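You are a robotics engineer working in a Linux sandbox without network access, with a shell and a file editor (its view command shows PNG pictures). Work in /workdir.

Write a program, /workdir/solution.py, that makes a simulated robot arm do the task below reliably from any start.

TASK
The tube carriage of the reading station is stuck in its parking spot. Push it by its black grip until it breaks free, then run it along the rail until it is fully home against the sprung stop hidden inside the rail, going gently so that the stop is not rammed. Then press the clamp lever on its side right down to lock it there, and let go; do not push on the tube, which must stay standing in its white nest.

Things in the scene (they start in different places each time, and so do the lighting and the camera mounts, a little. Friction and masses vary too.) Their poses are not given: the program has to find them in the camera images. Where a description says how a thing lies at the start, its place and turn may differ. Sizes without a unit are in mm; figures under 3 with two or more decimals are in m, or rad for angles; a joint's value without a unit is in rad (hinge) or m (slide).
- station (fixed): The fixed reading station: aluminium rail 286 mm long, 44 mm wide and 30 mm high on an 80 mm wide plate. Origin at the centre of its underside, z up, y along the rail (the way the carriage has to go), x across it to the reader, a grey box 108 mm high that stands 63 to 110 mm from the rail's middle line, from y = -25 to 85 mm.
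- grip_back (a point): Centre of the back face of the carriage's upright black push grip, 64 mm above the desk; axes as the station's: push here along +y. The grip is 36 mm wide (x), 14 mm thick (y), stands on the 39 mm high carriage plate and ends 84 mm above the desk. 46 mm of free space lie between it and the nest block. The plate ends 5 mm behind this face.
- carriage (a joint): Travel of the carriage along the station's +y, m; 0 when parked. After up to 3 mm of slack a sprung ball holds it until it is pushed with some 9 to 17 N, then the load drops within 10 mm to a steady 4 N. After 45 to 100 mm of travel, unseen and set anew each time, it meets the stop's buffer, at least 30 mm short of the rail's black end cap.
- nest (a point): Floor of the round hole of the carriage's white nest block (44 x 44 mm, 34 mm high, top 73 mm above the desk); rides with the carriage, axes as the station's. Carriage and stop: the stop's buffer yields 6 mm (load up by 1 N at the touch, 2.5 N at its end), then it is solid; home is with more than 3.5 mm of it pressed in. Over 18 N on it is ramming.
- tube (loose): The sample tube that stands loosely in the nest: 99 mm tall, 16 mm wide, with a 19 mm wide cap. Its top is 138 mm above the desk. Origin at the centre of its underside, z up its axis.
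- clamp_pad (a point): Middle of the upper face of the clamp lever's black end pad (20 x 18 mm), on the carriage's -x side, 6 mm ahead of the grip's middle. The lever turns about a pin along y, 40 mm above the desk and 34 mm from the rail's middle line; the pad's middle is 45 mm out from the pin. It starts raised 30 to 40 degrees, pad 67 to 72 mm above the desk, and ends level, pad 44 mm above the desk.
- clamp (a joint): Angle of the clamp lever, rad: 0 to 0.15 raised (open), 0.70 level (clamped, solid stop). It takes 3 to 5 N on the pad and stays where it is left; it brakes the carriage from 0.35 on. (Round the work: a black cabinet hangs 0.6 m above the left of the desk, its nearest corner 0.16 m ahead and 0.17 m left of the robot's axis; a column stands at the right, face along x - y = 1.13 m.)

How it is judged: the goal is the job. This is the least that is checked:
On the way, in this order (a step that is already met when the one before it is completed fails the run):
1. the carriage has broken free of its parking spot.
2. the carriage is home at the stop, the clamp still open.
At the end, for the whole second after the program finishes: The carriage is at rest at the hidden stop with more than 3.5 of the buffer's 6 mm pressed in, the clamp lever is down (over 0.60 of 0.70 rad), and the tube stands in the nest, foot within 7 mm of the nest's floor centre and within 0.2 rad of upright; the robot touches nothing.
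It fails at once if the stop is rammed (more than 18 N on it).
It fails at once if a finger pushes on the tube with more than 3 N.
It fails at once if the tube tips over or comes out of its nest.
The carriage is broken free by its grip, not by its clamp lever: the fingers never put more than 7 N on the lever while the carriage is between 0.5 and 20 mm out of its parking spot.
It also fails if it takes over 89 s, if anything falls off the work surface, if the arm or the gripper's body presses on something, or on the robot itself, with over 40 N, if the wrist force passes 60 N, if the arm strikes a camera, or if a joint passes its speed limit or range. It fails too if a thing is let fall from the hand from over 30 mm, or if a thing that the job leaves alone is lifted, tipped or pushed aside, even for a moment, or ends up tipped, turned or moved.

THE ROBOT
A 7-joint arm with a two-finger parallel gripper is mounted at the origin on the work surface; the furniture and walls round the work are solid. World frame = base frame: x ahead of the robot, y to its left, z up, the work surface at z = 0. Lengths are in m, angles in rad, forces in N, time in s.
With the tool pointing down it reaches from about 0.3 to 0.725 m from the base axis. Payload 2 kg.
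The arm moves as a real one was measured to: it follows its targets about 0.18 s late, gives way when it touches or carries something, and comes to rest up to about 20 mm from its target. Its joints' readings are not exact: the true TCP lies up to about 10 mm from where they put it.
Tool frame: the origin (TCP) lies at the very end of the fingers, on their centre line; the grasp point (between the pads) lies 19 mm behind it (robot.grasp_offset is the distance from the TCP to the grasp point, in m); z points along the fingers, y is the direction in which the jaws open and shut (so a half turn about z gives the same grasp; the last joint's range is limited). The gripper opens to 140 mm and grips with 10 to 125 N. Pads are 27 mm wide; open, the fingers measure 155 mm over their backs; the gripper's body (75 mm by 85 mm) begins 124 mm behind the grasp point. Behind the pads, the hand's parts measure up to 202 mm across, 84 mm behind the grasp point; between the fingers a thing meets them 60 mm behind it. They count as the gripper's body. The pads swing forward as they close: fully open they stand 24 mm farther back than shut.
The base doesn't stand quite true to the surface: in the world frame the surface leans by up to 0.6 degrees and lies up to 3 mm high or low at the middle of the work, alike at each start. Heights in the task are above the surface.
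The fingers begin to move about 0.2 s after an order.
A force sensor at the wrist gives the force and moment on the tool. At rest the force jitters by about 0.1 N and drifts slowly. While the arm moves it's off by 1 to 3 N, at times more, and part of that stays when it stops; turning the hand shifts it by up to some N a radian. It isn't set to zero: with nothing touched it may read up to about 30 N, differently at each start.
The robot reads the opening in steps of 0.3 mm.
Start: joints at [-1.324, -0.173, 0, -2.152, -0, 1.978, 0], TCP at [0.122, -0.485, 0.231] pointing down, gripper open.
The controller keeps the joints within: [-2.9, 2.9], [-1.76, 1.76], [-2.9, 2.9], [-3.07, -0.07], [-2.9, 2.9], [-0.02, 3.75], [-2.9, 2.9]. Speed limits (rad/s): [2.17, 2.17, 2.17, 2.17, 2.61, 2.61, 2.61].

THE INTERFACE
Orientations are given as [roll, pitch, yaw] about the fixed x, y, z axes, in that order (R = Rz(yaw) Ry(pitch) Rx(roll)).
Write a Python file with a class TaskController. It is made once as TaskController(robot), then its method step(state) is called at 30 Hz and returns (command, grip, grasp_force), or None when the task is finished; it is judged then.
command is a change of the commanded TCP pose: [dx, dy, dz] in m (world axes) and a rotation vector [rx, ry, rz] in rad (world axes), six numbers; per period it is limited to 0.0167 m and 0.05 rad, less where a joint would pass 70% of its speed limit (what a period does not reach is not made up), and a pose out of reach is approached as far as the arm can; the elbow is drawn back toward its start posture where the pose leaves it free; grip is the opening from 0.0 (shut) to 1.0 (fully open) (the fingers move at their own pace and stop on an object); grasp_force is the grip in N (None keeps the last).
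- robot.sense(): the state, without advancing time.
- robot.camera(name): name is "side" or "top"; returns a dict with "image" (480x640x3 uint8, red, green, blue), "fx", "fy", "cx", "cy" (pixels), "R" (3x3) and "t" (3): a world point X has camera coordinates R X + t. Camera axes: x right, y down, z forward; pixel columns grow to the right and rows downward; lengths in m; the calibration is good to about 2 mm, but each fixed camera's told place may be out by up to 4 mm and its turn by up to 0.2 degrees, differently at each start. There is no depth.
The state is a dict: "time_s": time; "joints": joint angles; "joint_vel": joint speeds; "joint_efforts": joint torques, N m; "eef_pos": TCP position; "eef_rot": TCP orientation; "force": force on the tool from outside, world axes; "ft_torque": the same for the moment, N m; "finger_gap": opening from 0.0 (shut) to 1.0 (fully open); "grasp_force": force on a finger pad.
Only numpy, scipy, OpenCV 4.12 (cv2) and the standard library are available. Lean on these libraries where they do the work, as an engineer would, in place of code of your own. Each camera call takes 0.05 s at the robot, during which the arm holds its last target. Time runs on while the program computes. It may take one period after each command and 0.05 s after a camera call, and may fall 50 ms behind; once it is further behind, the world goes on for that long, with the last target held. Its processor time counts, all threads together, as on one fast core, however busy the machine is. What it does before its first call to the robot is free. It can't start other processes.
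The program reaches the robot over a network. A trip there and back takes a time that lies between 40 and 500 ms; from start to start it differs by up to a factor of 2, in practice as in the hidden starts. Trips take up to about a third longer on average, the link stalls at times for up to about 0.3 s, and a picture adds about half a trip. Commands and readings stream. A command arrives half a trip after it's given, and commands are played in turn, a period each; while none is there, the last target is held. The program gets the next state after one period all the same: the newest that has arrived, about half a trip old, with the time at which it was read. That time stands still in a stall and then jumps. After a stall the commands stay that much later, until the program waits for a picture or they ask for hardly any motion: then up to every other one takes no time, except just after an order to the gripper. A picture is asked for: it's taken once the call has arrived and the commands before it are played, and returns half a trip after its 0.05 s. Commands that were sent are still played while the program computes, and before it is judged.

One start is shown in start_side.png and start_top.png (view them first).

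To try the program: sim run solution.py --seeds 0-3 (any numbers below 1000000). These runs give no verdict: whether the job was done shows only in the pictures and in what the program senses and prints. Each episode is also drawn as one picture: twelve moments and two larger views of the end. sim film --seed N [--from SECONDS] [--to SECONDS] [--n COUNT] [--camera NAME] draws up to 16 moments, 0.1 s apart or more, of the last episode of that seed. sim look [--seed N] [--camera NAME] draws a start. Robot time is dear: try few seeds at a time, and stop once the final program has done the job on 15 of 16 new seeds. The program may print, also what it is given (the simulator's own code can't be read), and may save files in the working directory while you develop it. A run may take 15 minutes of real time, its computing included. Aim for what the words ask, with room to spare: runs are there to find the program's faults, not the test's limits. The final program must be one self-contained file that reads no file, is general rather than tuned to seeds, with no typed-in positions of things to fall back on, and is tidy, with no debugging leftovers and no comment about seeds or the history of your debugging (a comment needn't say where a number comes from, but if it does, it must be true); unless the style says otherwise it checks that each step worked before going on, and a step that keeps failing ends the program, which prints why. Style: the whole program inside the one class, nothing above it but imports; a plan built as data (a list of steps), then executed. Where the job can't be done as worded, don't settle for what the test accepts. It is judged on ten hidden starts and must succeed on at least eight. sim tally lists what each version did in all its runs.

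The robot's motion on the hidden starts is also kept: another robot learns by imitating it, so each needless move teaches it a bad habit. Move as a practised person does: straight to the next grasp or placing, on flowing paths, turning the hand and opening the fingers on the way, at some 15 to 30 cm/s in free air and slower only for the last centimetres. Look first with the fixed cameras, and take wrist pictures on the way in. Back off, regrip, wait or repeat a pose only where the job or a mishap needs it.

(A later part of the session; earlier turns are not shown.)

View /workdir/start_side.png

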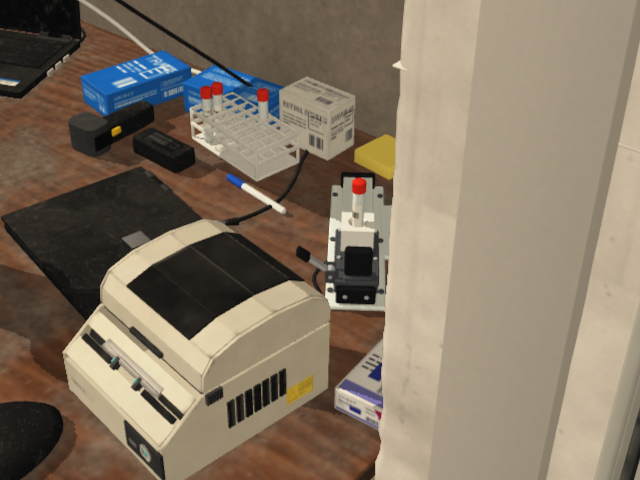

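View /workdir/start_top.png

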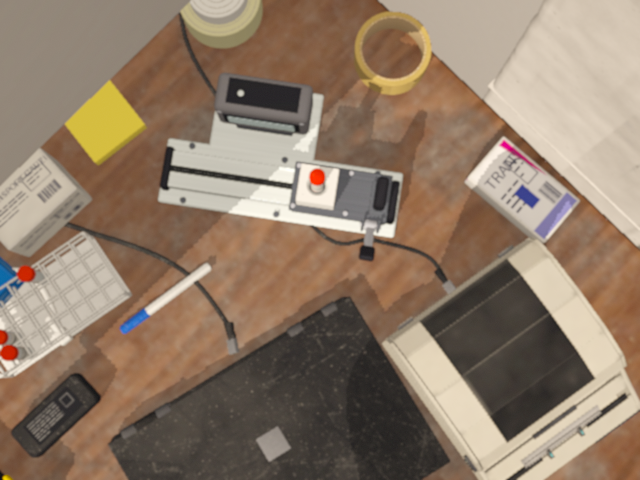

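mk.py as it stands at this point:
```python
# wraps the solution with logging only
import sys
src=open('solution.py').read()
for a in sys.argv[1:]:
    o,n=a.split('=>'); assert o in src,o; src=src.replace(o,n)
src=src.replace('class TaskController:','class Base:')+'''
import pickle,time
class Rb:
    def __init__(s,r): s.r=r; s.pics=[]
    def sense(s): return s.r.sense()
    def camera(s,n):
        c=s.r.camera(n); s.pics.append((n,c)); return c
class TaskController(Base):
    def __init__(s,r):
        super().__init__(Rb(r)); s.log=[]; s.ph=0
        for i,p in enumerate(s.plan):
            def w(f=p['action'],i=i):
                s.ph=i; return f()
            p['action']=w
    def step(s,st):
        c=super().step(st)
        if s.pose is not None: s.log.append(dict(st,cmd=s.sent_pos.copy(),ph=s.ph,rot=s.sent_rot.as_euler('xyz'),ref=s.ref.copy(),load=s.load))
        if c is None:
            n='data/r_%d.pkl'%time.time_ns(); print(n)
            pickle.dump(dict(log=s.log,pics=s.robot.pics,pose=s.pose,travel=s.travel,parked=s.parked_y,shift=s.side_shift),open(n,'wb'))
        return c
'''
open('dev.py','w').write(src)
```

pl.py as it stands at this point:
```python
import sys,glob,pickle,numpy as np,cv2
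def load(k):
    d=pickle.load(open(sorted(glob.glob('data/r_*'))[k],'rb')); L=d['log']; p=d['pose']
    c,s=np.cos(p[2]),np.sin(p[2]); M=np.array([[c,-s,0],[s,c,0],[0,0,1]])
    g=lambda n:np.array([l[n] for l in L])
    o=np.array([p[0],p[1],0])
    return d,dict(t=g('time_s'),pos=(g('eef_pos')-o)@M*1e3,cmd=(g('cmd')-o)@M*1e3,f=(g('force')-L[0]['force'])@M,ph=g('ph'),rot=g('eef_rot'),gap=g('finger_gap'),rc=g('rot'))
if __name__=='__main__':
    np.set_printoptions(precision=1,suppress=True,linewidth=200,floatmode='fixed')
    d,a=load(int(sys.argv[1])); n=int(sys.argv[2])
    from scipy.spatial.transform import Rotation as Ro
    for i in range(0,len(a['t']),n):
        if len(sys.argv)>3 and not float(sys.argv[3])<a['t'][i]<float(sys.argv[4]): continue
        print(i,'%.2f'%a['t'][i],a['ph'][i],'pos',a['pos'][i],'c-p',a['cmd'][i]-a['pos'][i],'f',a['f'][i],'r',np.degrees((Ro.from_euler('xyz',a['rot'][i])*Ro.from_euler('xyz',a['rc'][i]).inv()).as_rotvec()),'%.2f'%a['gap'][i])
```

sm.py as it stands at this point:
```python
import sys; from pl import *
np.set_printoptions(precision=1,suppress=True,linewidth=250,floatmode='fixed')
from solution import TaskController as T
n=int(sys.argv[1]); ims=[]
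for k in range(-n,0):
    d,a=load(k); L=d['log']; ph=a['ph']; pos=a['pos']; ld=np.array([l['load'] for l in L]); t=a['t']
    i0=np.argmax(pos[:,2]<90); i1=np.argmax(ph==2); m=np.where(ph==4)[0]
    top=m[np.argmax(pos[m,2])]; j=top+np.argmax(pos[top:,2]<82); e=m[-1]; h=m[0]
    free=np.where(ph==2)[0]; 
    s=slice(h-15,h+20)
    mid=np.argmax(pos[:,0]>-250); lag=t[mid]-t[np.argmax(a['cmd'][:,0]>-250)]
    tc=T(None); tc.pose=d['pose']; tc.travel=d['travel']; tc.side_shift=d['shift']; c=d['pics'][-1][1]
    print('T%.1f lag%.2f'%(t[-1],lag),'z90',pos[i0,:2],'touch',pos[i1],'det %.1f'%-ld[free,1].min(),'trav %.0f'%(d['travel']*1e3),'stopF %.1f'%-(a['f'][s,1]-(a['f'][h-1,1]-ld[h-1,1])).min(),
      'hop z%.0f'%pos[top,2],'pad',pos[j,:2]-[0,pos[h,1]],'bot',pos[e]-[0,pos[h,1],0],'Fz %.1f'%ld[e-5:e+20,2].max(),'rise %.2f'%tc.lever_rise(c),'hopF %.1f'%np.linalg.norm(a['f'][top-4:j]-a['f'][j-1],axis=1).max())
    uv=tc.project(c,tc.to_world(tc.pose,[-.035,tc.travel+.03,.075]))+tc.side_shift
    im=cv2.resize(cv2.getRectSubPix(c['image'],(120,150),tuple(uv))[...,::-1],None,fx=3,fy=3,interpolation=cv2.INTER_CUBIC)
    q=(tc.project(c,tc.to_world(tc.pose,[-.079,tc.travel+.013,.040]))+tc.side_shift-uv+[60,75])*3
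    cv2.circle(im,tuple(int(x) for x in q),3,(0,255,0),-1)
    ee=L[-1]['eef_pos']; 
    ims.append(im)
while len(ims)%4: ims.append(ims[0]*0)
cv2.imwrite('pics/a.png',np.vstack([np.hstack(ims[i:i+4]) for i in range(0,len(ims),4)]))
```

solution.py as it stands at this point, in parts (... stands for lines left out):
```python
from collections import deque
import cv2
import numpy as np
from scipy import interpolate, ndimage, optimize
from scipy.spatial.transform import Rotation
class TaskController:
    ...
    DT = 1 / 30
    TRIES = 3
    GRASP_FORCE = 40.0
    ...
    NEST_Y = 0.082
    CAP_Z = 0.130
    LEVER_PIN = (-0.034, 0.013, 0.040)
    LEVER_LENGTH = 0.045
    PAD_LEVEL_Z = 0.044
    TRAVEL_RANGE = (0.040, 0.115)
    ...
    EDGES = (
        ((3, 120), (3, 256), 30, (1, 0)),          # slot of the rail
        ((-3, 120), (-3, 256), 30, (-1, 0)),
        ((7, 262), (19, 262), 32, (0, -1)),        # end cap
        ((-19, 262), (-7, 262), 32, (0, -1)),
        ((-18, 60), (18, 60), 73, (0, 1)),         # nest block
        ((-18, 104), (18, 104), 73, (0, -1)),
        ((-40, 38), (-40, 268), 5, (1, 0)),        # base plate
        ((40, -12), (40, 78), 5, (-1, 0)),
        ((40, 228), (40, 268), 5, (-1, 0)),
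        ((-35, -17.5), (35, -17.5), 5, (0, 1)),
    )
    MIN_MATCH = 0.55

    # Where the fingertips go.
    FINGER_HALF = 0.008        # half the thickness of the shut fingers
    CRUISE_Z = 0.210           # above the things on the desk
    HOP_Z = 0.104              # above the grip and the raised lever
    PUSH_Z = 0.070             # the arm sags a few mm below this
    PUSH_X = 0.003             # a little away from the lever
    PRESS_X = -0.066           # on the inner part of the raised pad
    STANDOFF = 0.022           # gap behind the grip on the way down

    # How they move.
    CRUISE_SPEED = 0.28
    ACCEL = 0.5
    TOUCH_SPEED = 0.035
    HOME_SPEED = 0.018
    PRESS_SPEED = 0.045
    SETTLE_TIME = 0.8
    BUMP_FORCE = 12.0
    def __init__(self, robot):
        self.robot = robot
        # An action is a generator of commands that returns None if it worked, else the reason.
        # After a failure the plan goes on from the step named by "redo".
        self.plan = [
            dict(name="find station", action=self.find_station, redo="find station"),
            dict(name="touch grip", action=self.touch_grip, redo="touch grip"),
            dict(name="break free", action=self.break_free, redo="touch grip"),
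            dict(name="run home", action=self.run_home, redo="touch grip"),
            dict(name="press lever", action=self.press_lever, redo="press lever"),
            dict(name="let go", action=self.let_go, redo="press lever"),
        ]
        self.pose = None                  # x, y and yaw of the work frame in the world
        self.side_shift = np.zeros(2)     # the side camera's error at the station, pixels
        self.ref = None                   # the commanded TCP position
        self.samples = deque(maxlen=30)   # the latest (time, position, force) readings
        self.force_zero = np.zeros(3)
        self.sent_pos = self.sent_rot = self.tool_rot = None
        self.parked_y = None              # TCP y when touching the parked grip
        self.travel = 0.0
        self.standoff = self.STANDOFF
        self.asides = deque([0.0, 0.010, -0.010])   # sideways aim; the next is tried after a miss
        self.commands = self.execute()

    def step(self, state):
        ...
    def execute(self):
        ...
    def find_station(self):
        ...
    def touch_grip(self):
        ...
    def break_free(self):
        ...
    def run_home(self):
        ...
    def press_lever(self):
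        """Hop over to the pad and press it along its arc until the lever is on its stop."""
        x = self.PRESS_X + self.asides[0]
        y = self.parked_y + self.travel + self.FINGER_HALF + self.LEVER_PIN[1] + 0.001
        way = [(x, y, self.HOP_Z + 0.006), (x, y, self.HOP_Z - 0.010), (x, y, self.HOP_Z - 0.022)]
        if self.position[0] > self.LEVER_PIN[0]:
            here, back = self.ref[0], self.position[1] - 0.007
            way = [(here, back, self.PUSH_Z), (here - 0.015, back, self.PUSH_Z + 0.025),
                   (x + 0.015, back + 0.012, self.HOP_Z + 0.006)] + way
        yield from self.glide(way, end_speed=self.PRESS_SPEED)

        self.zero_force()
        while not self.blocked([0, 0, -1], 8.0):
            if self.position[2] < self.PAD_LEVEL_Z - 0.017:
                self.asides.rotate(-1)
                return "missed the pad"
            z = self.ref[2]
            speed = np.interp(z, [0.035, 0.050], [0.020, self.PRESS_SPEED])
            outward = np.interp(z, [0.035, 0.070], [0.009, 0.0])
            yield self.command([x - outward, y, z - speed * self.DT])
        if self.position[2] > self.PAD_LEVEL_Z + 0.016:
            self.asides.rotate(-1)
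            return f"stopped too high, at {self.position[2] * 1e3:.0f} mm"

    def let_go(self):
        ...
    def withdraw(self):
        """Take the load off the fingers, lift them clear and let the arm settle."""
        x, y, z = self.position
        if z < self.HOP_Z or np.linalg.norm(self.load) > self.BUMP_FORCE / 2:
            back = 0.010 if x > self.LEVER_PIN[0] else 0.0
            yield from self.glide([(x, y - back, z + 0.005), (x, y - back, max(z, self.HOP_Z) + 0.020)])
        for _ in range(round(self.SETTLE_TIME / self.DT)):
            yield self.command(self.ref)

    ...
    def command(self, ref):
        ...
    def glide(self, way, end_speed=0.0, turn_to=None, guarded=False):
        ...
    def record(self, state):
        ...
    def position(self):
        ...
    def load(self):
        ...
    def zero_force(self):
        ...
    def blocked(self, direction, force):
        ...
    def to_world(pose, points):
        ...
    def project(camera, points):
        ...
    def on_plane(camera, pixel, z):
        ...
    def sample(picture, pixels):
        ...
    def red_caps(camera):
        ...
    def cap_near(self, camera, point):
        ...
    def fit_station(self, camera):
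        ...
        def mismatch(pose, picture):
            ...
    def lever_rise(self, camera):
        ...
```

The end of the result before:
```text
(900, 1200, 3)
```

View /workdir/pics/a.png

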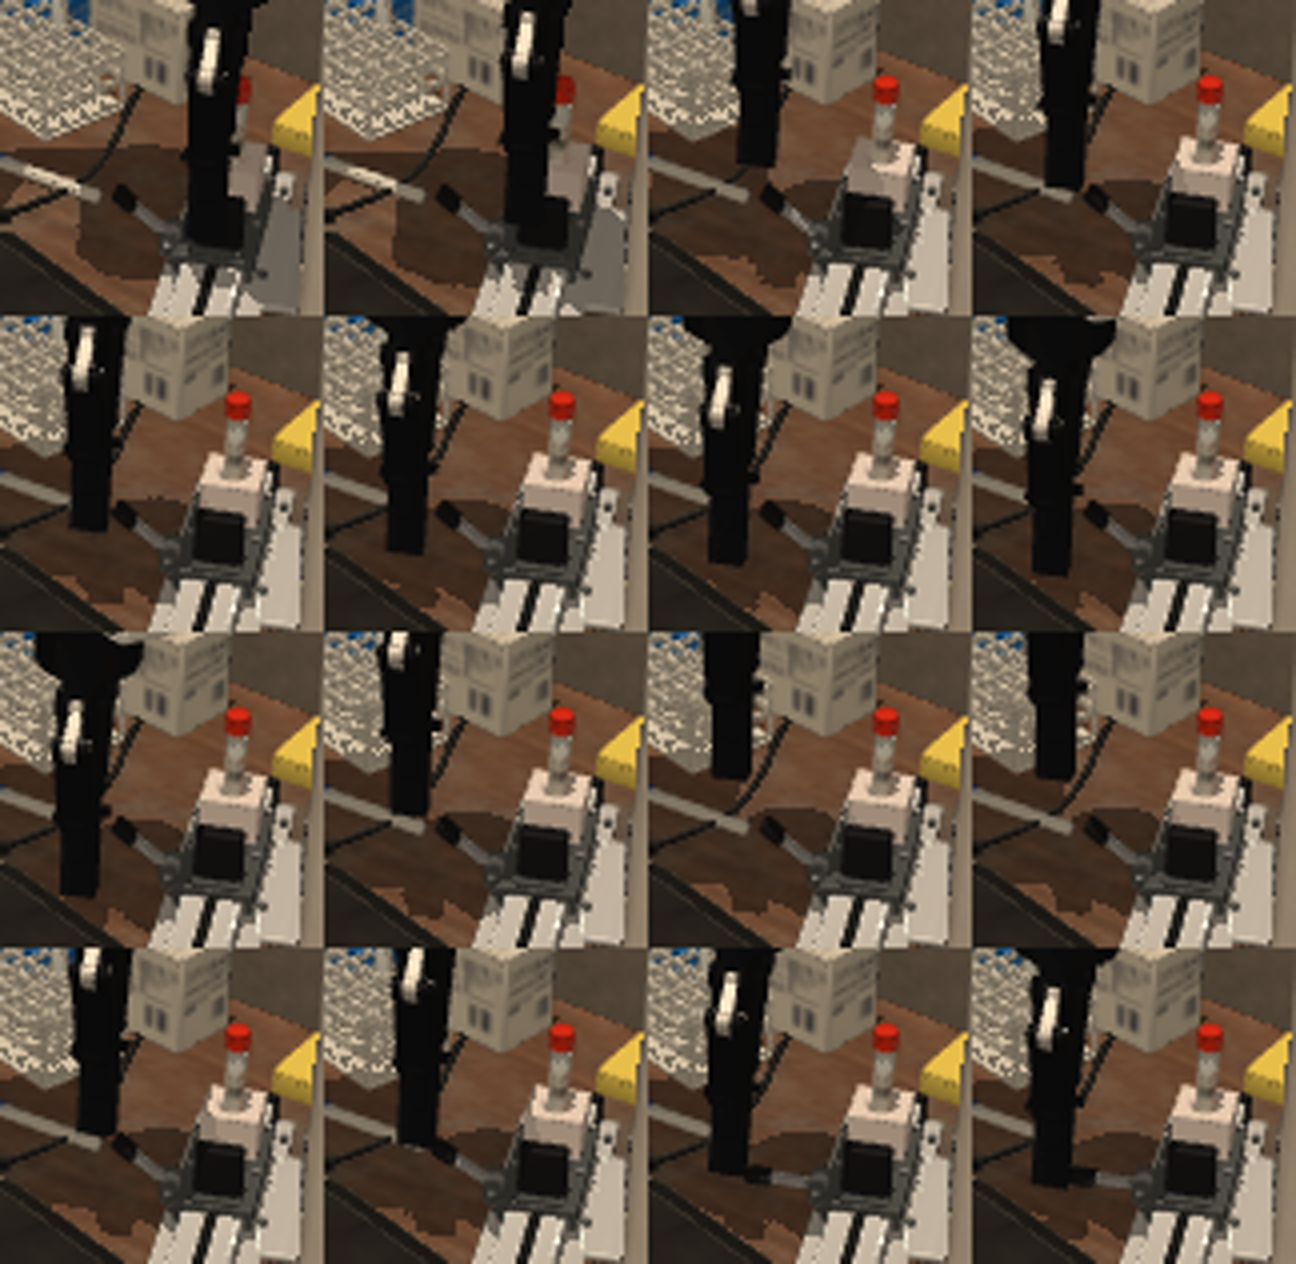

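```bash
cd /workdir; python3 - <<'E'
s=open('solution.py').read()
def R(a,b):
    global s
    assert s.count(a)==1,a; s=s.replace(a,b)
R("PRESS_X = -0.066","PRESS_X = -0.063")
R("[0.0, 0.010, -0.010]","[0.0, 0.014, -0.012]")
R("""self.HOP_Z + 0.006)] + way
""","""self.HOP_Z + 0.006)] + way
        else:
            yield from self.glide([(self.ref + way[0]) / 2, way.pop(0)])
            yield from self.settle()
""")
R("""        for _ in range(round(self.SETTLE_TIME / self.DT)):
            yield self.command(self.ref)
""","""        yield from self.settle()

    def settle(self):
        for _ in range(round(self.SETTLE_TIME / self.DT)):
            yield self.command(self.ref)
""")
R("""            yield from self.glide([(self.ref + way[0]) / 2, way.pop(0)])
""","""            # A repeat: the soft arm needs time to follow so short a sideways shift.
            above = way.pop(0)
            yield from self.glide([(self.ref + above) / 2, above])
""")
R("self.PAD_LEVEL_Z - 0.017","self.PAD_LEVEL_Z - 0.015")
open('solution.py','w').write(s)
E
python3 mk.py 'PRESS_X = -0.063=>PRESS_X = -0.084'; sim run dev.py --seeds 10 | grep -v -e data/; python3 sm.py 1; cat solution.py
```

```text
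seed 10: ran (23.9 s)
  peaks (forces smoothed over 0.04 s; joint_speed as a share of its limit): {'wrist_N': 17.94, 'joint_speed': 0.27}
  printed:
    press lever: missed the pad
    Done: carriage clamped at the stop after 104 mm.
seed 10 drawn, picture: /workdir/pics/film_28_10.png
1 run
T22.1 lag0.54 z90 [  1.7 -26.7] touch [ 1.8 -9.2 64.5] det 16.0 trav 104 stopF 12.4 hop z120 pad [-72.6  18.1] bot [-86.1  18.5  48.3] Fz 16.2 rise -0.00 hopF 3.4
from collections import deque

import cv2
import numpy as np
from scipy import interpolate, ndimage, optimize
from scipy.spatial.transform import Rotation


class TaskController:
    """Pushes the tube carriage home with the shut fingers, then presses its clamp lever down.

    The cameras give the station's pose; the grip, the stop and the end of the lever's stroke are
    found by feel. Positions are in the work frame: the station's axes, with the origin on the
    desk below the back face of the parked grip. Units are m, s, N and rad unless marked.
    """

    DT = 1 / 30
    TRIES = 3
    GRASP_FORCE = 40.0

    # The station, carriage parked.
    NEST_Y = 0.082
    CAP_Z = 0.130
    LEVER_PIN = (-0.034, 0.013, 0.040)
    LEVER_LENGTH = 0.045
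    PAD_LEVEL_Z = 0.044
    TRAVEL_RANGE = (0.040, 0.115)
    # Edges seen from above, in mm: one end, other end, height, direction of the brighter side.
    EDGES = (
        ((3, 120), (3, 256), 30, (1, 0)),          # slot of the rail
        ((-3, 120), (-3, 256), 30, (-1, 0)),
        ((7, 262), (19, 262), 32, (0, -1)),        # end cap
        ((-19, 262), (-7, 262), 32, (0, -1)),
        ((-18, 60), (18, 60), 73, (0, 1)),         # nest block
        ((-18, 104), (18, 104), 73, (0, -1)),
        ((-40, 38), (-40, 268), 5, (1, 0)),        # base plate
        ((40, -12), (40, 78), 5, (-1, 0)),
        ((40, 228), (40, 268), 5, (-1, 0)),
        ((-35, -17.5), (35, -17.5), 5, (0, 1)),
    )
    MIN_MATCH = 0.55

    # Where the fingertips go.
    FINGER_HALF = 0.008        # half the thickness of the shut fingers
    CRUISE_Z = 0.210           # above the things on the desk
    HOP_Z = 0.104              # above the grip and the raised lever
    PUSH_Z = 0.070             # the arm sags a few mm below this
    PUSH_X = 0.003             # a little away from the lever
    PRESS_X = -0.063           # on the inner part of the raised pad
    STANDOFF = 0.022           # gap behind the grip on the way down

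    # How they move.
    CRUISE_SPEED = 0.28
    ACCEL = 0.5
    TOUCH_SPEED = 0.035
    HOME_SPEED = 0.018
    PRESS_SPEED = 0.045
    SETTLE_TIME = 0.8
    BUMP_FORCE = 12.0

    def __init__(self, robot):
        self.robot = robot
        # An action is a generator of commands that returns None if it worked, else the reason.
        # After a failure the plan goes on from the step named by "redo".
        self.plan = [
            dict(name="find station", action=self.find_station, redo="find station"),
            dict(name="touch grip", action=self.touch_grip, redo="touch grip"),
            dict(name="break free", action=self.break_free, redo="touch grip"),
            dict(name="run home", action=self.run_home, redo="touch grip"),
            dict(name="press lever", action=self.press_lever, redo="press lever"),
            dict(name="let go", action=self.let_go, redo="press lever"),
        ]
        self.pose = None                  # x, y and yaw of the work frame in the world
        self.side_shift = np.zeros(2)     # the side camera's error at the station, pixels
        self.ref = None                   # the commanded TCP position
        self.samples = deque(maxlen=30)   # the latest (time, position, force) readings
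        self.force_zero = np.zeros(3)
        self.sent_pos = self.sent_rot = self.tool_rot = None
        self.parked_y = None              # TCP y when touching the parked grip
        self.travel = 0.0
        self.standoff = self.STANDOFF
        self.asides = deque([0.0, 0.014, -0.012])   # sideways aim; the next is tried after a miss
        self.commands = self.execute()

    def step(self, state):
        if self.pose is not None:
            self.record(state)
        return next(self.commands, None)

    def execute(self):
        names = [step["name"] for step in self.plan]
        failures = dict.fromkeys(names, 0)
        index = 0
        while index < len(self.plan):
            step = self.plan[index]
            problem = yield from step["action"]()
            if problem is None:
                index += 1
                continue
            failures[step["name"]] += 1
            print(f"{step['name']}: {problem}")
            if self.pose is not None:
                yield from self.withdraw()
            if failures[step["name"]] == self.TRIES:
                print(f"Giving up: '{step['name']}' failed {self.TRIES} times.")
                return
            index = names.index(step["redo"])
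        print(f"Done: carriage clamped at the stop after {self.travel * 1e3:.0f} mm.")

    # ---------------------------------------------------------------- steps

    def find_station(self):
        top, side = self.robot.camera("top"), self.robot.camera("side")
        match, pose = self.fit_station(top)
        if match < self.MIN_MATCH:
            yield np.zeros(6), 1.0, None
            return f"not found in the top picture (best match {match:.2f})"

        # Both cameras see the cap: across the side camera's view, share out their disagreement.
        expected = self.to_world(pose, [0, self.NEST_Y, self.CAP_Z])
        in_top, in_side = self.cap_near(top, expected), self.cap_near(side, expected)
        if in_top is not None and in_side is not None:
            cap = self.on_plane(top, in_top, self.CAP_Z)
            across = side["R"][0] * [1, 1, 0]
            shift = across * ((self.on_plane(side, in_side, self.CAP_Z) - cap) @ across) / 2
            pose[:2] += shift[:2]
            self.side_shift = in_side - self.project(side, cap + shift)

        self.pose = pose
        state = self.robot.sense()
        self.record(state)
        self.ref = self.position
        self.sent_pos = np.array(state["eef_pos"])
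        self.sent_rot = self.tool_rot = Rotation.from_euler("xyz", state["eef_rot"])

    def touch_grip(self):
        """Come down behind the grip, jaws along the rail, and move on until it is felt."""
        touch_y = self.travel - self.FINGER_HALF
        x, y = self.PUSH_X + self.asides[0], touch_y - self.standoff
        way = [(x, y, self.HOP_Z), (x, y, self.PUSH_Z), (x, y + 0.010, self.PUSH_Z)]
        if self.ref[2] > self.HOP_Z + 0.05:
            above = np.array([x, y + 0.008, self.CRUISE_Z])
            inbound = (self.ref - above) / np.linalg.norm(self.ref - above)
            way = [above + 0.07 * inbound, above, (x, y, self.CRUISE_Z - 0.06)] + way
        else:
            way.insert(0, (x, y, self.HOP_Z + 0.01))
        bearing = np.arctan2(self.pose[1], self.pose[0])
        yaw = self.pose[2] + np.pi * np.round((bearing - self.pose[2]) / np.pi)
        self.zero_force()
        if not (yield from self.glide(way, end_speed=self.TOUCH_SPEED, guarded=True,
                                      turn_to=Rotation.from_euler("xyz", [np.pi, 0, yaw]))):
            self.standoff += 0.008
            return "bumped into something on the way in"

        self.zero_force()
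        while self.load[1] > -4.0:
            if self.position[1] > touch_y + 0.025:
                self.asides.rotate(-1)
                return "felt no grip where it was seen"
            if self.load[2] > self.BUMP_FORCE:
                self.standoff += 0.008
                return "came down on the carriage"
            yield self.command(self.ref + [0, self.TOUCH_SPEED * self.DT, 0])
        if np.any(np.abs(self.position - [x, touch_y, self.PUSH_Z]) > [0.018, 0.022, 0.020]):
            return "touched something away from the grip's back"
        self.parked_y = self.position[1] - self.travel

    def break_free(self):
        """Load the grip, the slower the harder it holds, as the arm springs on when it gives."""
        while self.position[1] - self.parked_y < 0.025:
            push = -self.load[1]
            if push > 26.0:
                return f"still stuck at {push:.0f} N"
            speed = np.interp(push, [5.0, 11.0], [self.HOME_SPEED, 0.011])
            yield self.command(self.ref + [0, speed * self.DT, 0])

    def run_home(self):
        """Push on until the carriage stands still under more than its friction and the buffer."""
        shortest, longest = self.TRAVEL_RANGE
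        while not self.blocked([0, 1, 0], 9.0):
            if self.position[1] - self.parked_y > longest:
                return "met no stop within the carriage's travel"
            yield self.command(self.ref + [0, self.HOME_SPEED * self.DT, 0])
        self.travel = self.position[1] - self.parked_y
        if self.travel < shortest:
            return f"jammed after only {self.travel * 1e3:.0f} mm"

    def press_lever(self):
        """Hop over to the pad and press it along its arc until the lever is on its stop."""
        x = self.PRESS_X + self.asides[0]
        y = self.parked_y + self.travel + self.FINGER_HALF + self.LEVER_PIN[1] + 0.001
        way = [(x, y, self.HOP_Z + 0.006), (x, y, self.HOP_Z - 0.010), (x, y, self.HOP_Z - 0.022)]
        if self.position[0] > self.LEVER_PIN[0]:
            here, back = self.ref[0], self.position[1] - 0.007
            way = [(here, back, self.PUSH_Z), (here - 0.015, back, self.PUSH_Z + 0.025),
                   (x + 0.015, back + 0.012, self.HOP_Z + 0.006)] + way
        else:
            # A repeat: the soft arm needs time to follow so short a sideways shift.
            above = way.pop(0)
            yield from self.glide([(self.ref + above) / 2, above])
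            yield from self.settle()
        yield from self.glide(way, end_speed=self.PRESS_SPEED)

        self.zero_force()
        while not self.blocked([0, 0, -1], 8.0):
            if self.position[2] < self.PAD_LEVEL_Z - 0.015:
                self.asides.rotate(-1)
                return "missed the pad"
            z = self.ref[2]
            speed = np.interp(z, [0.035, 0.050], [0.020, self.PRESS_SPEED])
            outward = np.interp(z, [0.035, 0.070], [0.009, 0.0])
            yield self.command([x - outward, y, z - speed * self.DT])
        if self.position[2] > self.PAD_LEVEL_Z + 0.016:
            self.asides.rotate(-1)
            return f"stopped too high, at {self.position[2] * 1e3:.0f} mm"

    def let_go(self):
        """Lift off and check the result in the side picture."""
        x, y, _ = self.position
        yield from self.glide([(x, y, self.PAD_LEVEL_Z + 0.015), (x, y, self.HOP_Z + 0.025)])
        side = self.robot.camera("side")
        self.record(self.robot.sense())
        cap = self.to_world(self.pose, [0, self.NEST_Y + self.travel, self.CAP_Z])
        if self.cap_near(side, cap) is None:
            print("The tube's cap is not to be seen above the nest: hidden, or the tube has moved.")
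        rise = self.lever_rise(side)
        if rise > 0.3:
            self.asides.rotate(-1)
            return f"the lever still looks raised by {rise:.2f} rad"

    def withdraw(self):
        """Take the load off the fingers, lift them clear and let the arm settle."""
        x, y, z = self.position
        if z < self.HOP_Z or np.linalg.norm(self.load) > self.BUMP_FORCE / 2:
            back = 0.010 if x > self.LEVER_PIN[0] else 0.0
            yield from self.glide([(x, y - back, z + 0.005), (x, y - back, max(z, self.HOP_Z) + 0.020)])
        yield from self.settle()

    def settle(self):
        for _ in range(round(self.SETTLE_TIME / self.DT)):
            yield self.command(self.ref)

    # ---------------------------------------------------------------- motion

    def command(self, ref):
        """The command that sends the TCP to ref, fingers shut."""
        self.ref = np.array(ref, float)
        target = self.to_world(self.pose, self.ref)
        change = np.r_[target - self.sent_pos, (self.tool_rot * self.sent_rot.inv()).as_rotvec()]
        self.sent_pos, self.sent_rot = target, self.tool_rot
        return change, 0.0, self.GRASP_FORCE

    def glide(self, way, end_speed=0.0, turn_to=None, guarded=False):
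        """Follow a spline with the given control points; False if a guarded move met something."""
        points = np.vstack([self.ref, way])
        knots = np.r_[0, 0, np.linspace(0, 1, len(points) - 1), 1, 1]
        spline = interpolate.BSpline(knots, points, 2)
        u = np.linspace(0, 1, 400)
        path, d1, d2 = spline(u), spline(u, 1), spline(u, 2)
        steps = np.linalg.norm(np.diff(path, axis=0), axis=1)
        length = np.r_[0, np.cumsum(steps)]

        # As fast as the bends, the start and the end allow.
        radius = np.linalg.norm(d1, axis=1) ** 3 / (np.linalg.norm(np.cross(d1, d2), axis=1) + 1e-12)
        limit = np.clip(np.sqrt(self.ACCEL * radius), 0.02, self.CRUISE_SPEED)
        limit[0], limit[-1] = 0.0, end_speed
        speed = np.sqrt(np.min(limit ** 2 + 2 * self.ACCEL * np.abs(length[:, None] - length), axis=1))
        times = np.r_[0, np.cumsum(2 * steps / (speed[1:] + speed[:-1]))]

        start_rot = self.tool_rot
        for t in np.linspace(0, times[-1], int(np.ceil(times[-1] / self.DT)) + 1)[1:]:
            if guarded and np.linalg.norm(self.load) > self.BUMP_FORCE:
                return False
            if turn_to is not None:
                share = (1 - np.cos(np.pi * min(t / (0.7 * times[-1]), 1.0))) / 2
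                self.tool_rot = (turn_to * start_rot.inv()) ** share * start_rot
            yield self.command(spline(np.interp(t, times, u)))
        return True

    # ---------------------------------------------------------------- touch

    def record(self, state):
        """Keep the newest reading, in the work frame."""
        if not self.samples or state["time_s"] > self.samples[-1][0]:
            turn = Rotation.from_euler("z", -self.pose[2])
            position = turn.apply(state["eef_pos"] - np.r_[self.pose[:2], 0])
            self.samples.append((state["time_s"], position, turn.apply(state["force"])))

    @property
    def position(self):
        return self.samples[-1][1]

    @property
    def load(self):
        """Force on the tool since the last zeroing, lightly smoothed."""
        return np.mean([s[2] for s in list(self.samples)[-3:]], axis=0) - self.force_zero

    def zero_force(self):
        self.force_zero = np.median([s[2] for s in list(self.samples)[-10:]], axis=0)

    def blocked(self, direction, force):
        """Whether the hand stands still against this force, or is pushing much harder."""
        push = -self.load @ direction
        now = self.samples[-1][0]
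        then, was, _ = next((s for s in reversed(self.samples) if now - s[0] >= 0.2), self.samples[0])
        speed = (self.position - was) @ direction / (now - then)
        return (push > force and speed < 0.004) or (push > force + 4.0 and speed < 0.020)

    # ---------------------------------------------------------------- vision

    @staticmethod
    def to_world(pose, points):
        c, s = np.cos(pose[2]), np.sin(pose[2])
        return np.asarray(points) @ np.array([[c, s, 0], [-s, c, 0], [0, 0, 1]]) + [pose[0], pose[1], 0]

    @staticmethod
    def project(camera, points):
        seen = points @ camera["R"].T + camera["t"]
        return seen[..., :2] / seen[..., 2:] * [camera["fx"], camera["fy"]] + [camera["cx"], camera["cy"]]

    @staticmethod
    def on_plane(camera, pixel, z):
        """The world point at height z that a pixel shows."""
        eye = -camera["R"].T @ camera["t"]
        ray = camera["R"].T @ [(pixel[0] - camera["cx"]) / camera["fx"],
                               (pixel[1] - camera["cy"]) / camera["fy"], 1]
        return eye + ray * (z - eye[2]) / ray[2]

    @staticmethod
    def sample(picture, pixels):
        return ndimage.map_coordinates(picture, np.moveaxis(pixels, -1, 0)[::-1], order=1, mode="nearest")

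    @staticmethod
    def red_caps(camera):
        """Centres of the red blobs of about a cap's size, at the strictest threshold that shows them."""
        rgb = camera["image"].astype(np.float32)
        redness = rgb[..., 0] / (rgb[..., 1:].max(axis=2) + 10)
        caps = []
        for threshold in (2.2, 1.9, 1.6):
            _, _, stats, centres = cv2.connectedComponentsWithStats((redness > threshold).astype(np.uint8))
            for (_, _, width, height, area), centre in zip(stats[1:], centres[1:]):
                if (120 < area < 500 and area > 0.6 * width * height
                        and all(np.linalg.norm(centre - cap) > 10 for cap in caps)):
                    caps.append(centre)
        return caps

    def cap_near(self, camera, point):
        """Pixel of the cap seen at about this world point, or None."""
        expected = self.project(camera, point)
        return next((cap for cap in self.red_caps(camera) if np.linalg.norm(cap - expected) < 16), None)

    def fit_station(self, camera):
        """Turn the station's edges about every red cap and refine the best: (match, pose)."""
        dark, bright = [], []
        for start, end, z, side in self.EDGES:
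            count = int(np.hypot(*np.subtract(end, start)) / 4) + 1
            line = np.linspace((*start, z), (*end, z), count)
            dark.append(line - (*side, 0))
            bright.append(line + (*side, 0))
        pairs = np.array([np.vstack(dark), np.vstack(bright)]) / 1e3
        sharp = np.log(camera["image"].min(axis=2) + 20.0)
        soft = cv2.GaussianBlur(sharp, (0, 0), 1.5)

        def mismatch(pose, picture):
            low, high = self.sample(picture, self.project(camera, self.to_world(pose, pairs)))
            return -np.mean(np.tanh(3 * (high - low)))

        caps = [self.on_plane(camera, cap, self.CAP_Z) for cap in self.red_caps(camera)]
        guesses = [np.array([x + self.NEST_Y * np.sin(yaw), y - self.NEST_Y * np.cos(yaw), yaw])
                   for x, y, _ in caps for yaw in np.radians(np.arange(-180, 180, 1.5))]
        guesses.sort(key=lambda pose: mismatch(pose, soft))
        spread = np.vstack([np.zeros(3), np.diag([0.002, 0.002, 0.012])])
        best = (0.0, None)
        for pose in guesses[:3]:
            for picture in (soft, sharp):
                fit = optimize.minimize(mismatch, pose, args=(picture,), method="Nelder-Mead",
                                        options=dict(initial_simplex=pose + spread, xatol=1e-4, fatol=1e-3))
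                pose = fit.x
            if -fit.fun > best[0]:
                best = (-fit.fun, pose)
        return best

    def lever_rise(self, camera):
        """The lever's angle above level: where a bright stem ends in a black pad."""
        angles = np.linspace(-0.1, 0.75, 18)
        outward = np.c_[-np.cos(angles), np.zeros_like(angles), np.sin(angles)]
        radii = self.LEVER_LENGTH + np.array([-0.026, -0.021, -0.016, -0.005, 0.0, 0.005])
        points = np.add(self.LEVER_PIN, [0, self.travel, 0]) + radii[:, None, None] * outward
        pixels = self.project(camera, self.to_world(self.pose, points)) + self.side_shift
        picture = cv2.GaussianBlur(np.log(camera["image"].max(axis=2) + 20.0), (0, 0), 1.5)
        shade = self.sample(picture, pixels)
        return angles[np.argmax(shade[:3].mean(axis=0) - shade[3:].mean(axis=0))]
```

```bash
cd /workdir; python3 - <<'E'
s=open('solution.py').read()
def R(a,b):
    global s
    assert s.count(a)==1,a; s=s.replace(a,b)
R("while self.load[1] > -4.0:","while not (self.load[1] < -4.0 and self.velocity[1] < 0.6 * self.TOUCH_SPEED):")
R("""    def zero_force(self):""","""    @property
    def velocity(self):
        now = self.samples[-1][0]
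        then, was, _ = next((s for s in reversed(self.samples) if now - s[0] >= 0.2), self.samples[0])
        return (self.position - was) / (now - then)

    def zero_force(self):""")
R("""        push = -self.load @ direction
        now = self.samples[-1][0]
        then, was, _ = next((s for s in reversed(self.samples) if now - s[0] >= 0.2), self.samples[0])
        speed = (self.position - was) @ direction / (now - then)
""","""        push, speed = -self.load @ direction, self.velocity @ direction
""")
R("[0, 1, 0], 9.0","[0, 1, 0], 9.5")
R("force + 4.0 and","force + 3.5 and")
open('solution.py','w').write(s)
from pl import *
for k in range(1,len(glob.glob('data/r_*'))):
    d,a=load(k); ph=a['ph']; m=np.where(ph==3)[0]
    if not len(m): continue
    ld=np.array([l['load'] for l in d['log']]); y=a['pos'][:,1]; e=m[-1]
    early=m[y[m]<y[e]-2.0]
    print(k,'max load before the last 2 mm %.1f'%-ld[early,1].min(),' advance after detection %.2f mm'%(y[e:e+20].max()-y[e]),' y drift on lever %.1f'%(y[np.where(ph==4)[0][-1]]-y[np.where(ph==4)[0][-25]]))
E
sim run solution.py --seeds 100-107 | grep -v -e printed -e drawn
```

```text
1 max load before the last 2 mm 5.6  advance after detection 0.28 mm  y drift on lever 0.3
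2 max load before the last 2 mm 5.9  advance after detection 0.27 mm  y drift on lever 0.2
3 max load before the last 2 mm 6.0  advance after detection 0.29 mm  y drift on lever 0.3
4 max load before the last 2 mm 6.1  advance after detection 0.31 mm  y drift on lever 0.4
5 max load before the last 2 mm 5.5  advance after detection 0.31 mm  y drift on lever 0.2
6 max load before the last 2 mm 5.8  advance after detection 0.48 mm  y drift on lever 0.4
7 max load before the last 2 mm 5.8  advance after detection 0.45 mm  y drift on lever 0.4
8 max load before the last 2 mm 5.6  advance after detection 0.46 mm  y drift on lever 0.3
9 max load before the last 2 mm 5.3  advance after detection 0.24 mm  y drift on lever 0.3
11 max load before the last 2 mm 5.7  advance after detection 0.43 mm  y drift on lever -0.3
12 max load before the last 2 mm 6.3  advance after detection 0.52 mm  y drift on lever -1.3
13 max load before the last 2 mm 5.8  advance after detection 0.40 mm  y drift on lever 0.4
14 max load before the last 2 mm 6.6  advance after detection 0.43 mm  y drift on lever 0.2
15 max load before the last 2 mm 6.3  advance after detection 0.52 mm  y drift on lever 0.5
seed 100: ran (15.91 s)
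  peaks (forces smoothed over 0.04 s; joint_speed as a share of its limit): {'wrist_N': 16.82, 'joint_speed': 0.28}
    Done: carriage clamped at the stop after 63 mm.
seed 101: ran (16.31 s)
  peaks (forces smoothed over 0.04 s; joint_speed as a share of its limit): {'wrist_N': 18.53, 'joint_speed': 0.32}
    Done: carriage clamped at the stop after 63 mm.
seed 102: ran (16.15 s)
  peaks (forces smoothed over 0.04 s; joint_speed as a share of its limit): {'wrist_N': 17.98, 'joint_speed': 0.27}
    Done: carriage clamped at the stop after 64 mm.
seed 103: ran (16.35 s)
  peaks (forces smoothed over 0.04 s; joint_speed as a share of its limit): {'wrist_N': 19.13, 'joint_speed': 0.33}
    Done: carriage clamped at the stop after 76 mm.
seed 104: ran (18.08 s, 0.07 s of it while the program computed)
  peaks (forces smoothed over 0.04 s; joint_speed as a share of its limit): {'wrist_N': 16.83, 'joint_speed': 0.28}
    Done: carriage clamped at the stop after 97 mm.
seed 105: ran (16.39 s, 0.06 s of it while the program computed)
  peaks (forces smoothed over 0.04 s; joint_speed as a share of its limit): {'wrist_N': 19.54, 'joint_speed': 0.27}
    Done: carriage clamped at the stop after 67 mm.
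seed 106: ran (15.27 s)
  peaks (forces smoothed over 0.04 s; joint_speed as a share of its limit): {'wrist_N': 19.18, 'joint_speed': 0.27}
    Done: carriage clamped at the stop after 55 mm.
seed 107: ran (17.63 s, 0.07 s of it while the program computed)
  peaks (forces smoothed over 0.04 s; joint_speed as a share of its limit): {'wrist_N': 18.28, 'joint_speed': 0.29}
    Done: carriage clamped at the stop after 97 mm.
8 run
```

```bash
cd /workdir; sim run solution.py --seeds 108-115 | grep -v -e printed -e drawn; python3 -c "
import cv2,glob,numpy as np
I=[]
for s in range(100,116):
    im=cv2.imread(glob.glob('pics/film_*_%d.png'%s)[0])[675:,600:][70:290,220:420]
    im=cv2.resize(im,None,fx=1.6,fy=1.6,interpolation=cv2.INTER_CUBIC); cv2.putText(im,str(s),(5,20),0,.7,(0,255,255),2); I.append(im)
I+=[I[0]*0]*2
cv2.imwrite('pics/a.png',np.vstack([np.hstack(I[i:i+6]) for i in range(0,18,6)]))"; sim tally; ls pics/film_*_107.png
```

View /workdir/pics/a.png

```text
seed 108: ran (17.82 s, 0.05 s of it while the program computed)
  peaks (forces smoothed over 0.04 s; joint_speed as a share of its limit): {'wrist_N': 18.31, 'joint_speed': 0.29}
    Done: carriage clamped at the stop after 85 mm.
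seed 109: ran (18.38 s)
  peaks (forces smoothed over 0.04 s; joint_speed as a share of its limit): {'wrist_N': 18.28, 'joint_speed': 0.27}
    Done: carriage clamped at the stop after 105 mm.
seed 110: ran (16.2 s, 0.05 s of it while the program computed)
  peaks (forces smoothed over 0.04 s; joint_speed as a share of its limit): {'wrist_N': 17.8, 'joint_speed': 0.3}
    Done: carriage clamped at the stop after 74 mm.
seed 111: ran (15.97 s, 0.06 s of it while the program computed)
  peaks (forces smoothed over 0.04 s; joint_speed as a share of its limit): {'wrist_N': 18.36, 'joint_speed': 0.28}
    Done: carriage clamped at the stop after 62 mm.
seed 112: ran (17.46 s, 0.06 s of it while the program computed)
  peaks (forces smoothed over 0.04 s; joint_speed as a share of its limit): {'wrist_N': 17.51, 'joint_speed': 0.25}
    Done: carriage clamped at the stop after 91 mm.
seed 113: ran (17.79 s)
  peaks (forces smoothed over 0.04 s; joint_speed as a share of its limit): {'wrist_N': 18.55, 'joint_speed': 0.28}
    Done: carriage clamped at the stop after 91 mm.
seed 114: ran (15.43 s, 0.05 s of it while the program computed)
  peaks (forces smoothed over 0.04 s; joint_speed as a share of its limit): {'wrist_N': 16.7, 'joint_speed': 0.3}
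    Done: carriage clamped at the stop after 58 mm.
seed 115: ran (16.27 s, 0.05 s of it while the program computed)
  peaks (forces smoothed over 0.04 s; joint_speed as a share of its limit): {'wrist_N': 16.83, 'joint_speed': 0.32}
    Done: carriage clamped at the stop after 74 mm.
8 run
versions 1-1: 2 runs
version 2, probe.py: 10 runs, on seeds 2-11; peak wrist force 0 N, highest fall 0 mm, largest shift of a thing to be left alone 0 mm
version 3, exp.py: 1 runs, on seeds 0; peak wrist force 17 N, highest fall 0 mm, largest shift of a thing to be left alone 0 mm
version 4, dev.py: 1 runs, on seeds 5; peak wrist force 14 N, highest fall 0 mm, largest shift of a thing to be left alone 0 mm
version 5, dev.py: 4 runs, on seeds 1-4; peak wrist force 18 N, highest fall 0 mm, largest shift of a thing to be left alone 0 mm
version 6, dev.py: 4 runs, on seeds 6-9; peak wrist force 19 N, highest fall 0 mm, largest shift of a thing to be left alone 0 mm
version 7, dev.py: 1 runs, on seeds 10; peak wrist force 2 N, highest fall 0 mm, largest shift of a thing to be left alone 0 mm
version 8, dev.py: 1 runs, on seeds 11; peak wrist force 22 N, highest fall 0 mm, largest shift of a thing to be left alone 0 mm
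version 9, dev.py: 1 runs, on seeds 10; peak wrist force 16 N, highest fall 0 mm, largest shift of a thing to be left alone 0 mm
version 10, dev.py: 1 runs, on seeds 11; peak wrist force 22 N, highest fall 0 mm, largest shift of a thing to be left alone 0 mm
version 11, dev.py: 1 runs, on seeds 12; peak wrist force 18 N, highest fall 0 mm, largest shift of a thing to be left alone 0 mm
version 12, dev.py: 1 runs, on seeds 10; peak wrist force 18 N, highest fall 0 mm, largest shift of a thing to be left alone 0 mm
version 13, solution.py as it stands: 16 runs, on seeds 100-115; peak wrist force 20 N, highest fall 0 mm, largest shift of a thing to be left alone 0 mm
pics/film_36_107.png
```

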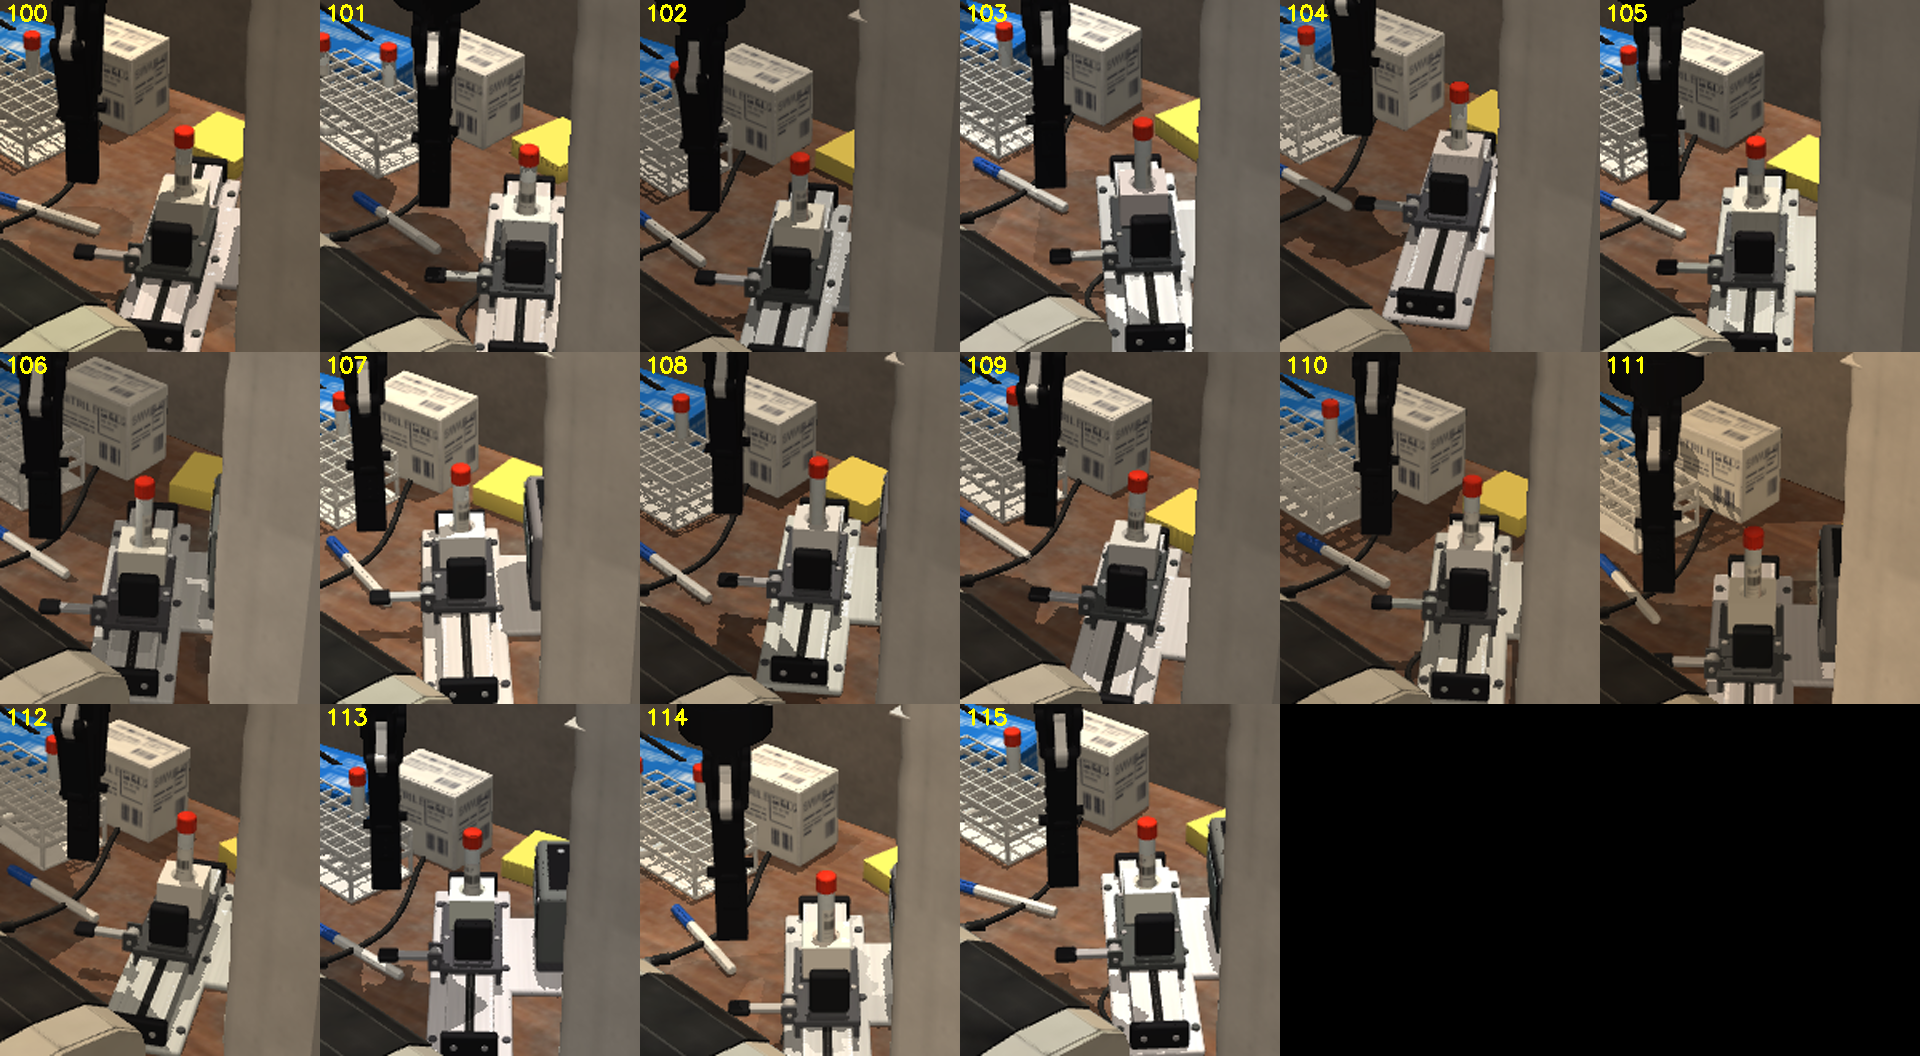

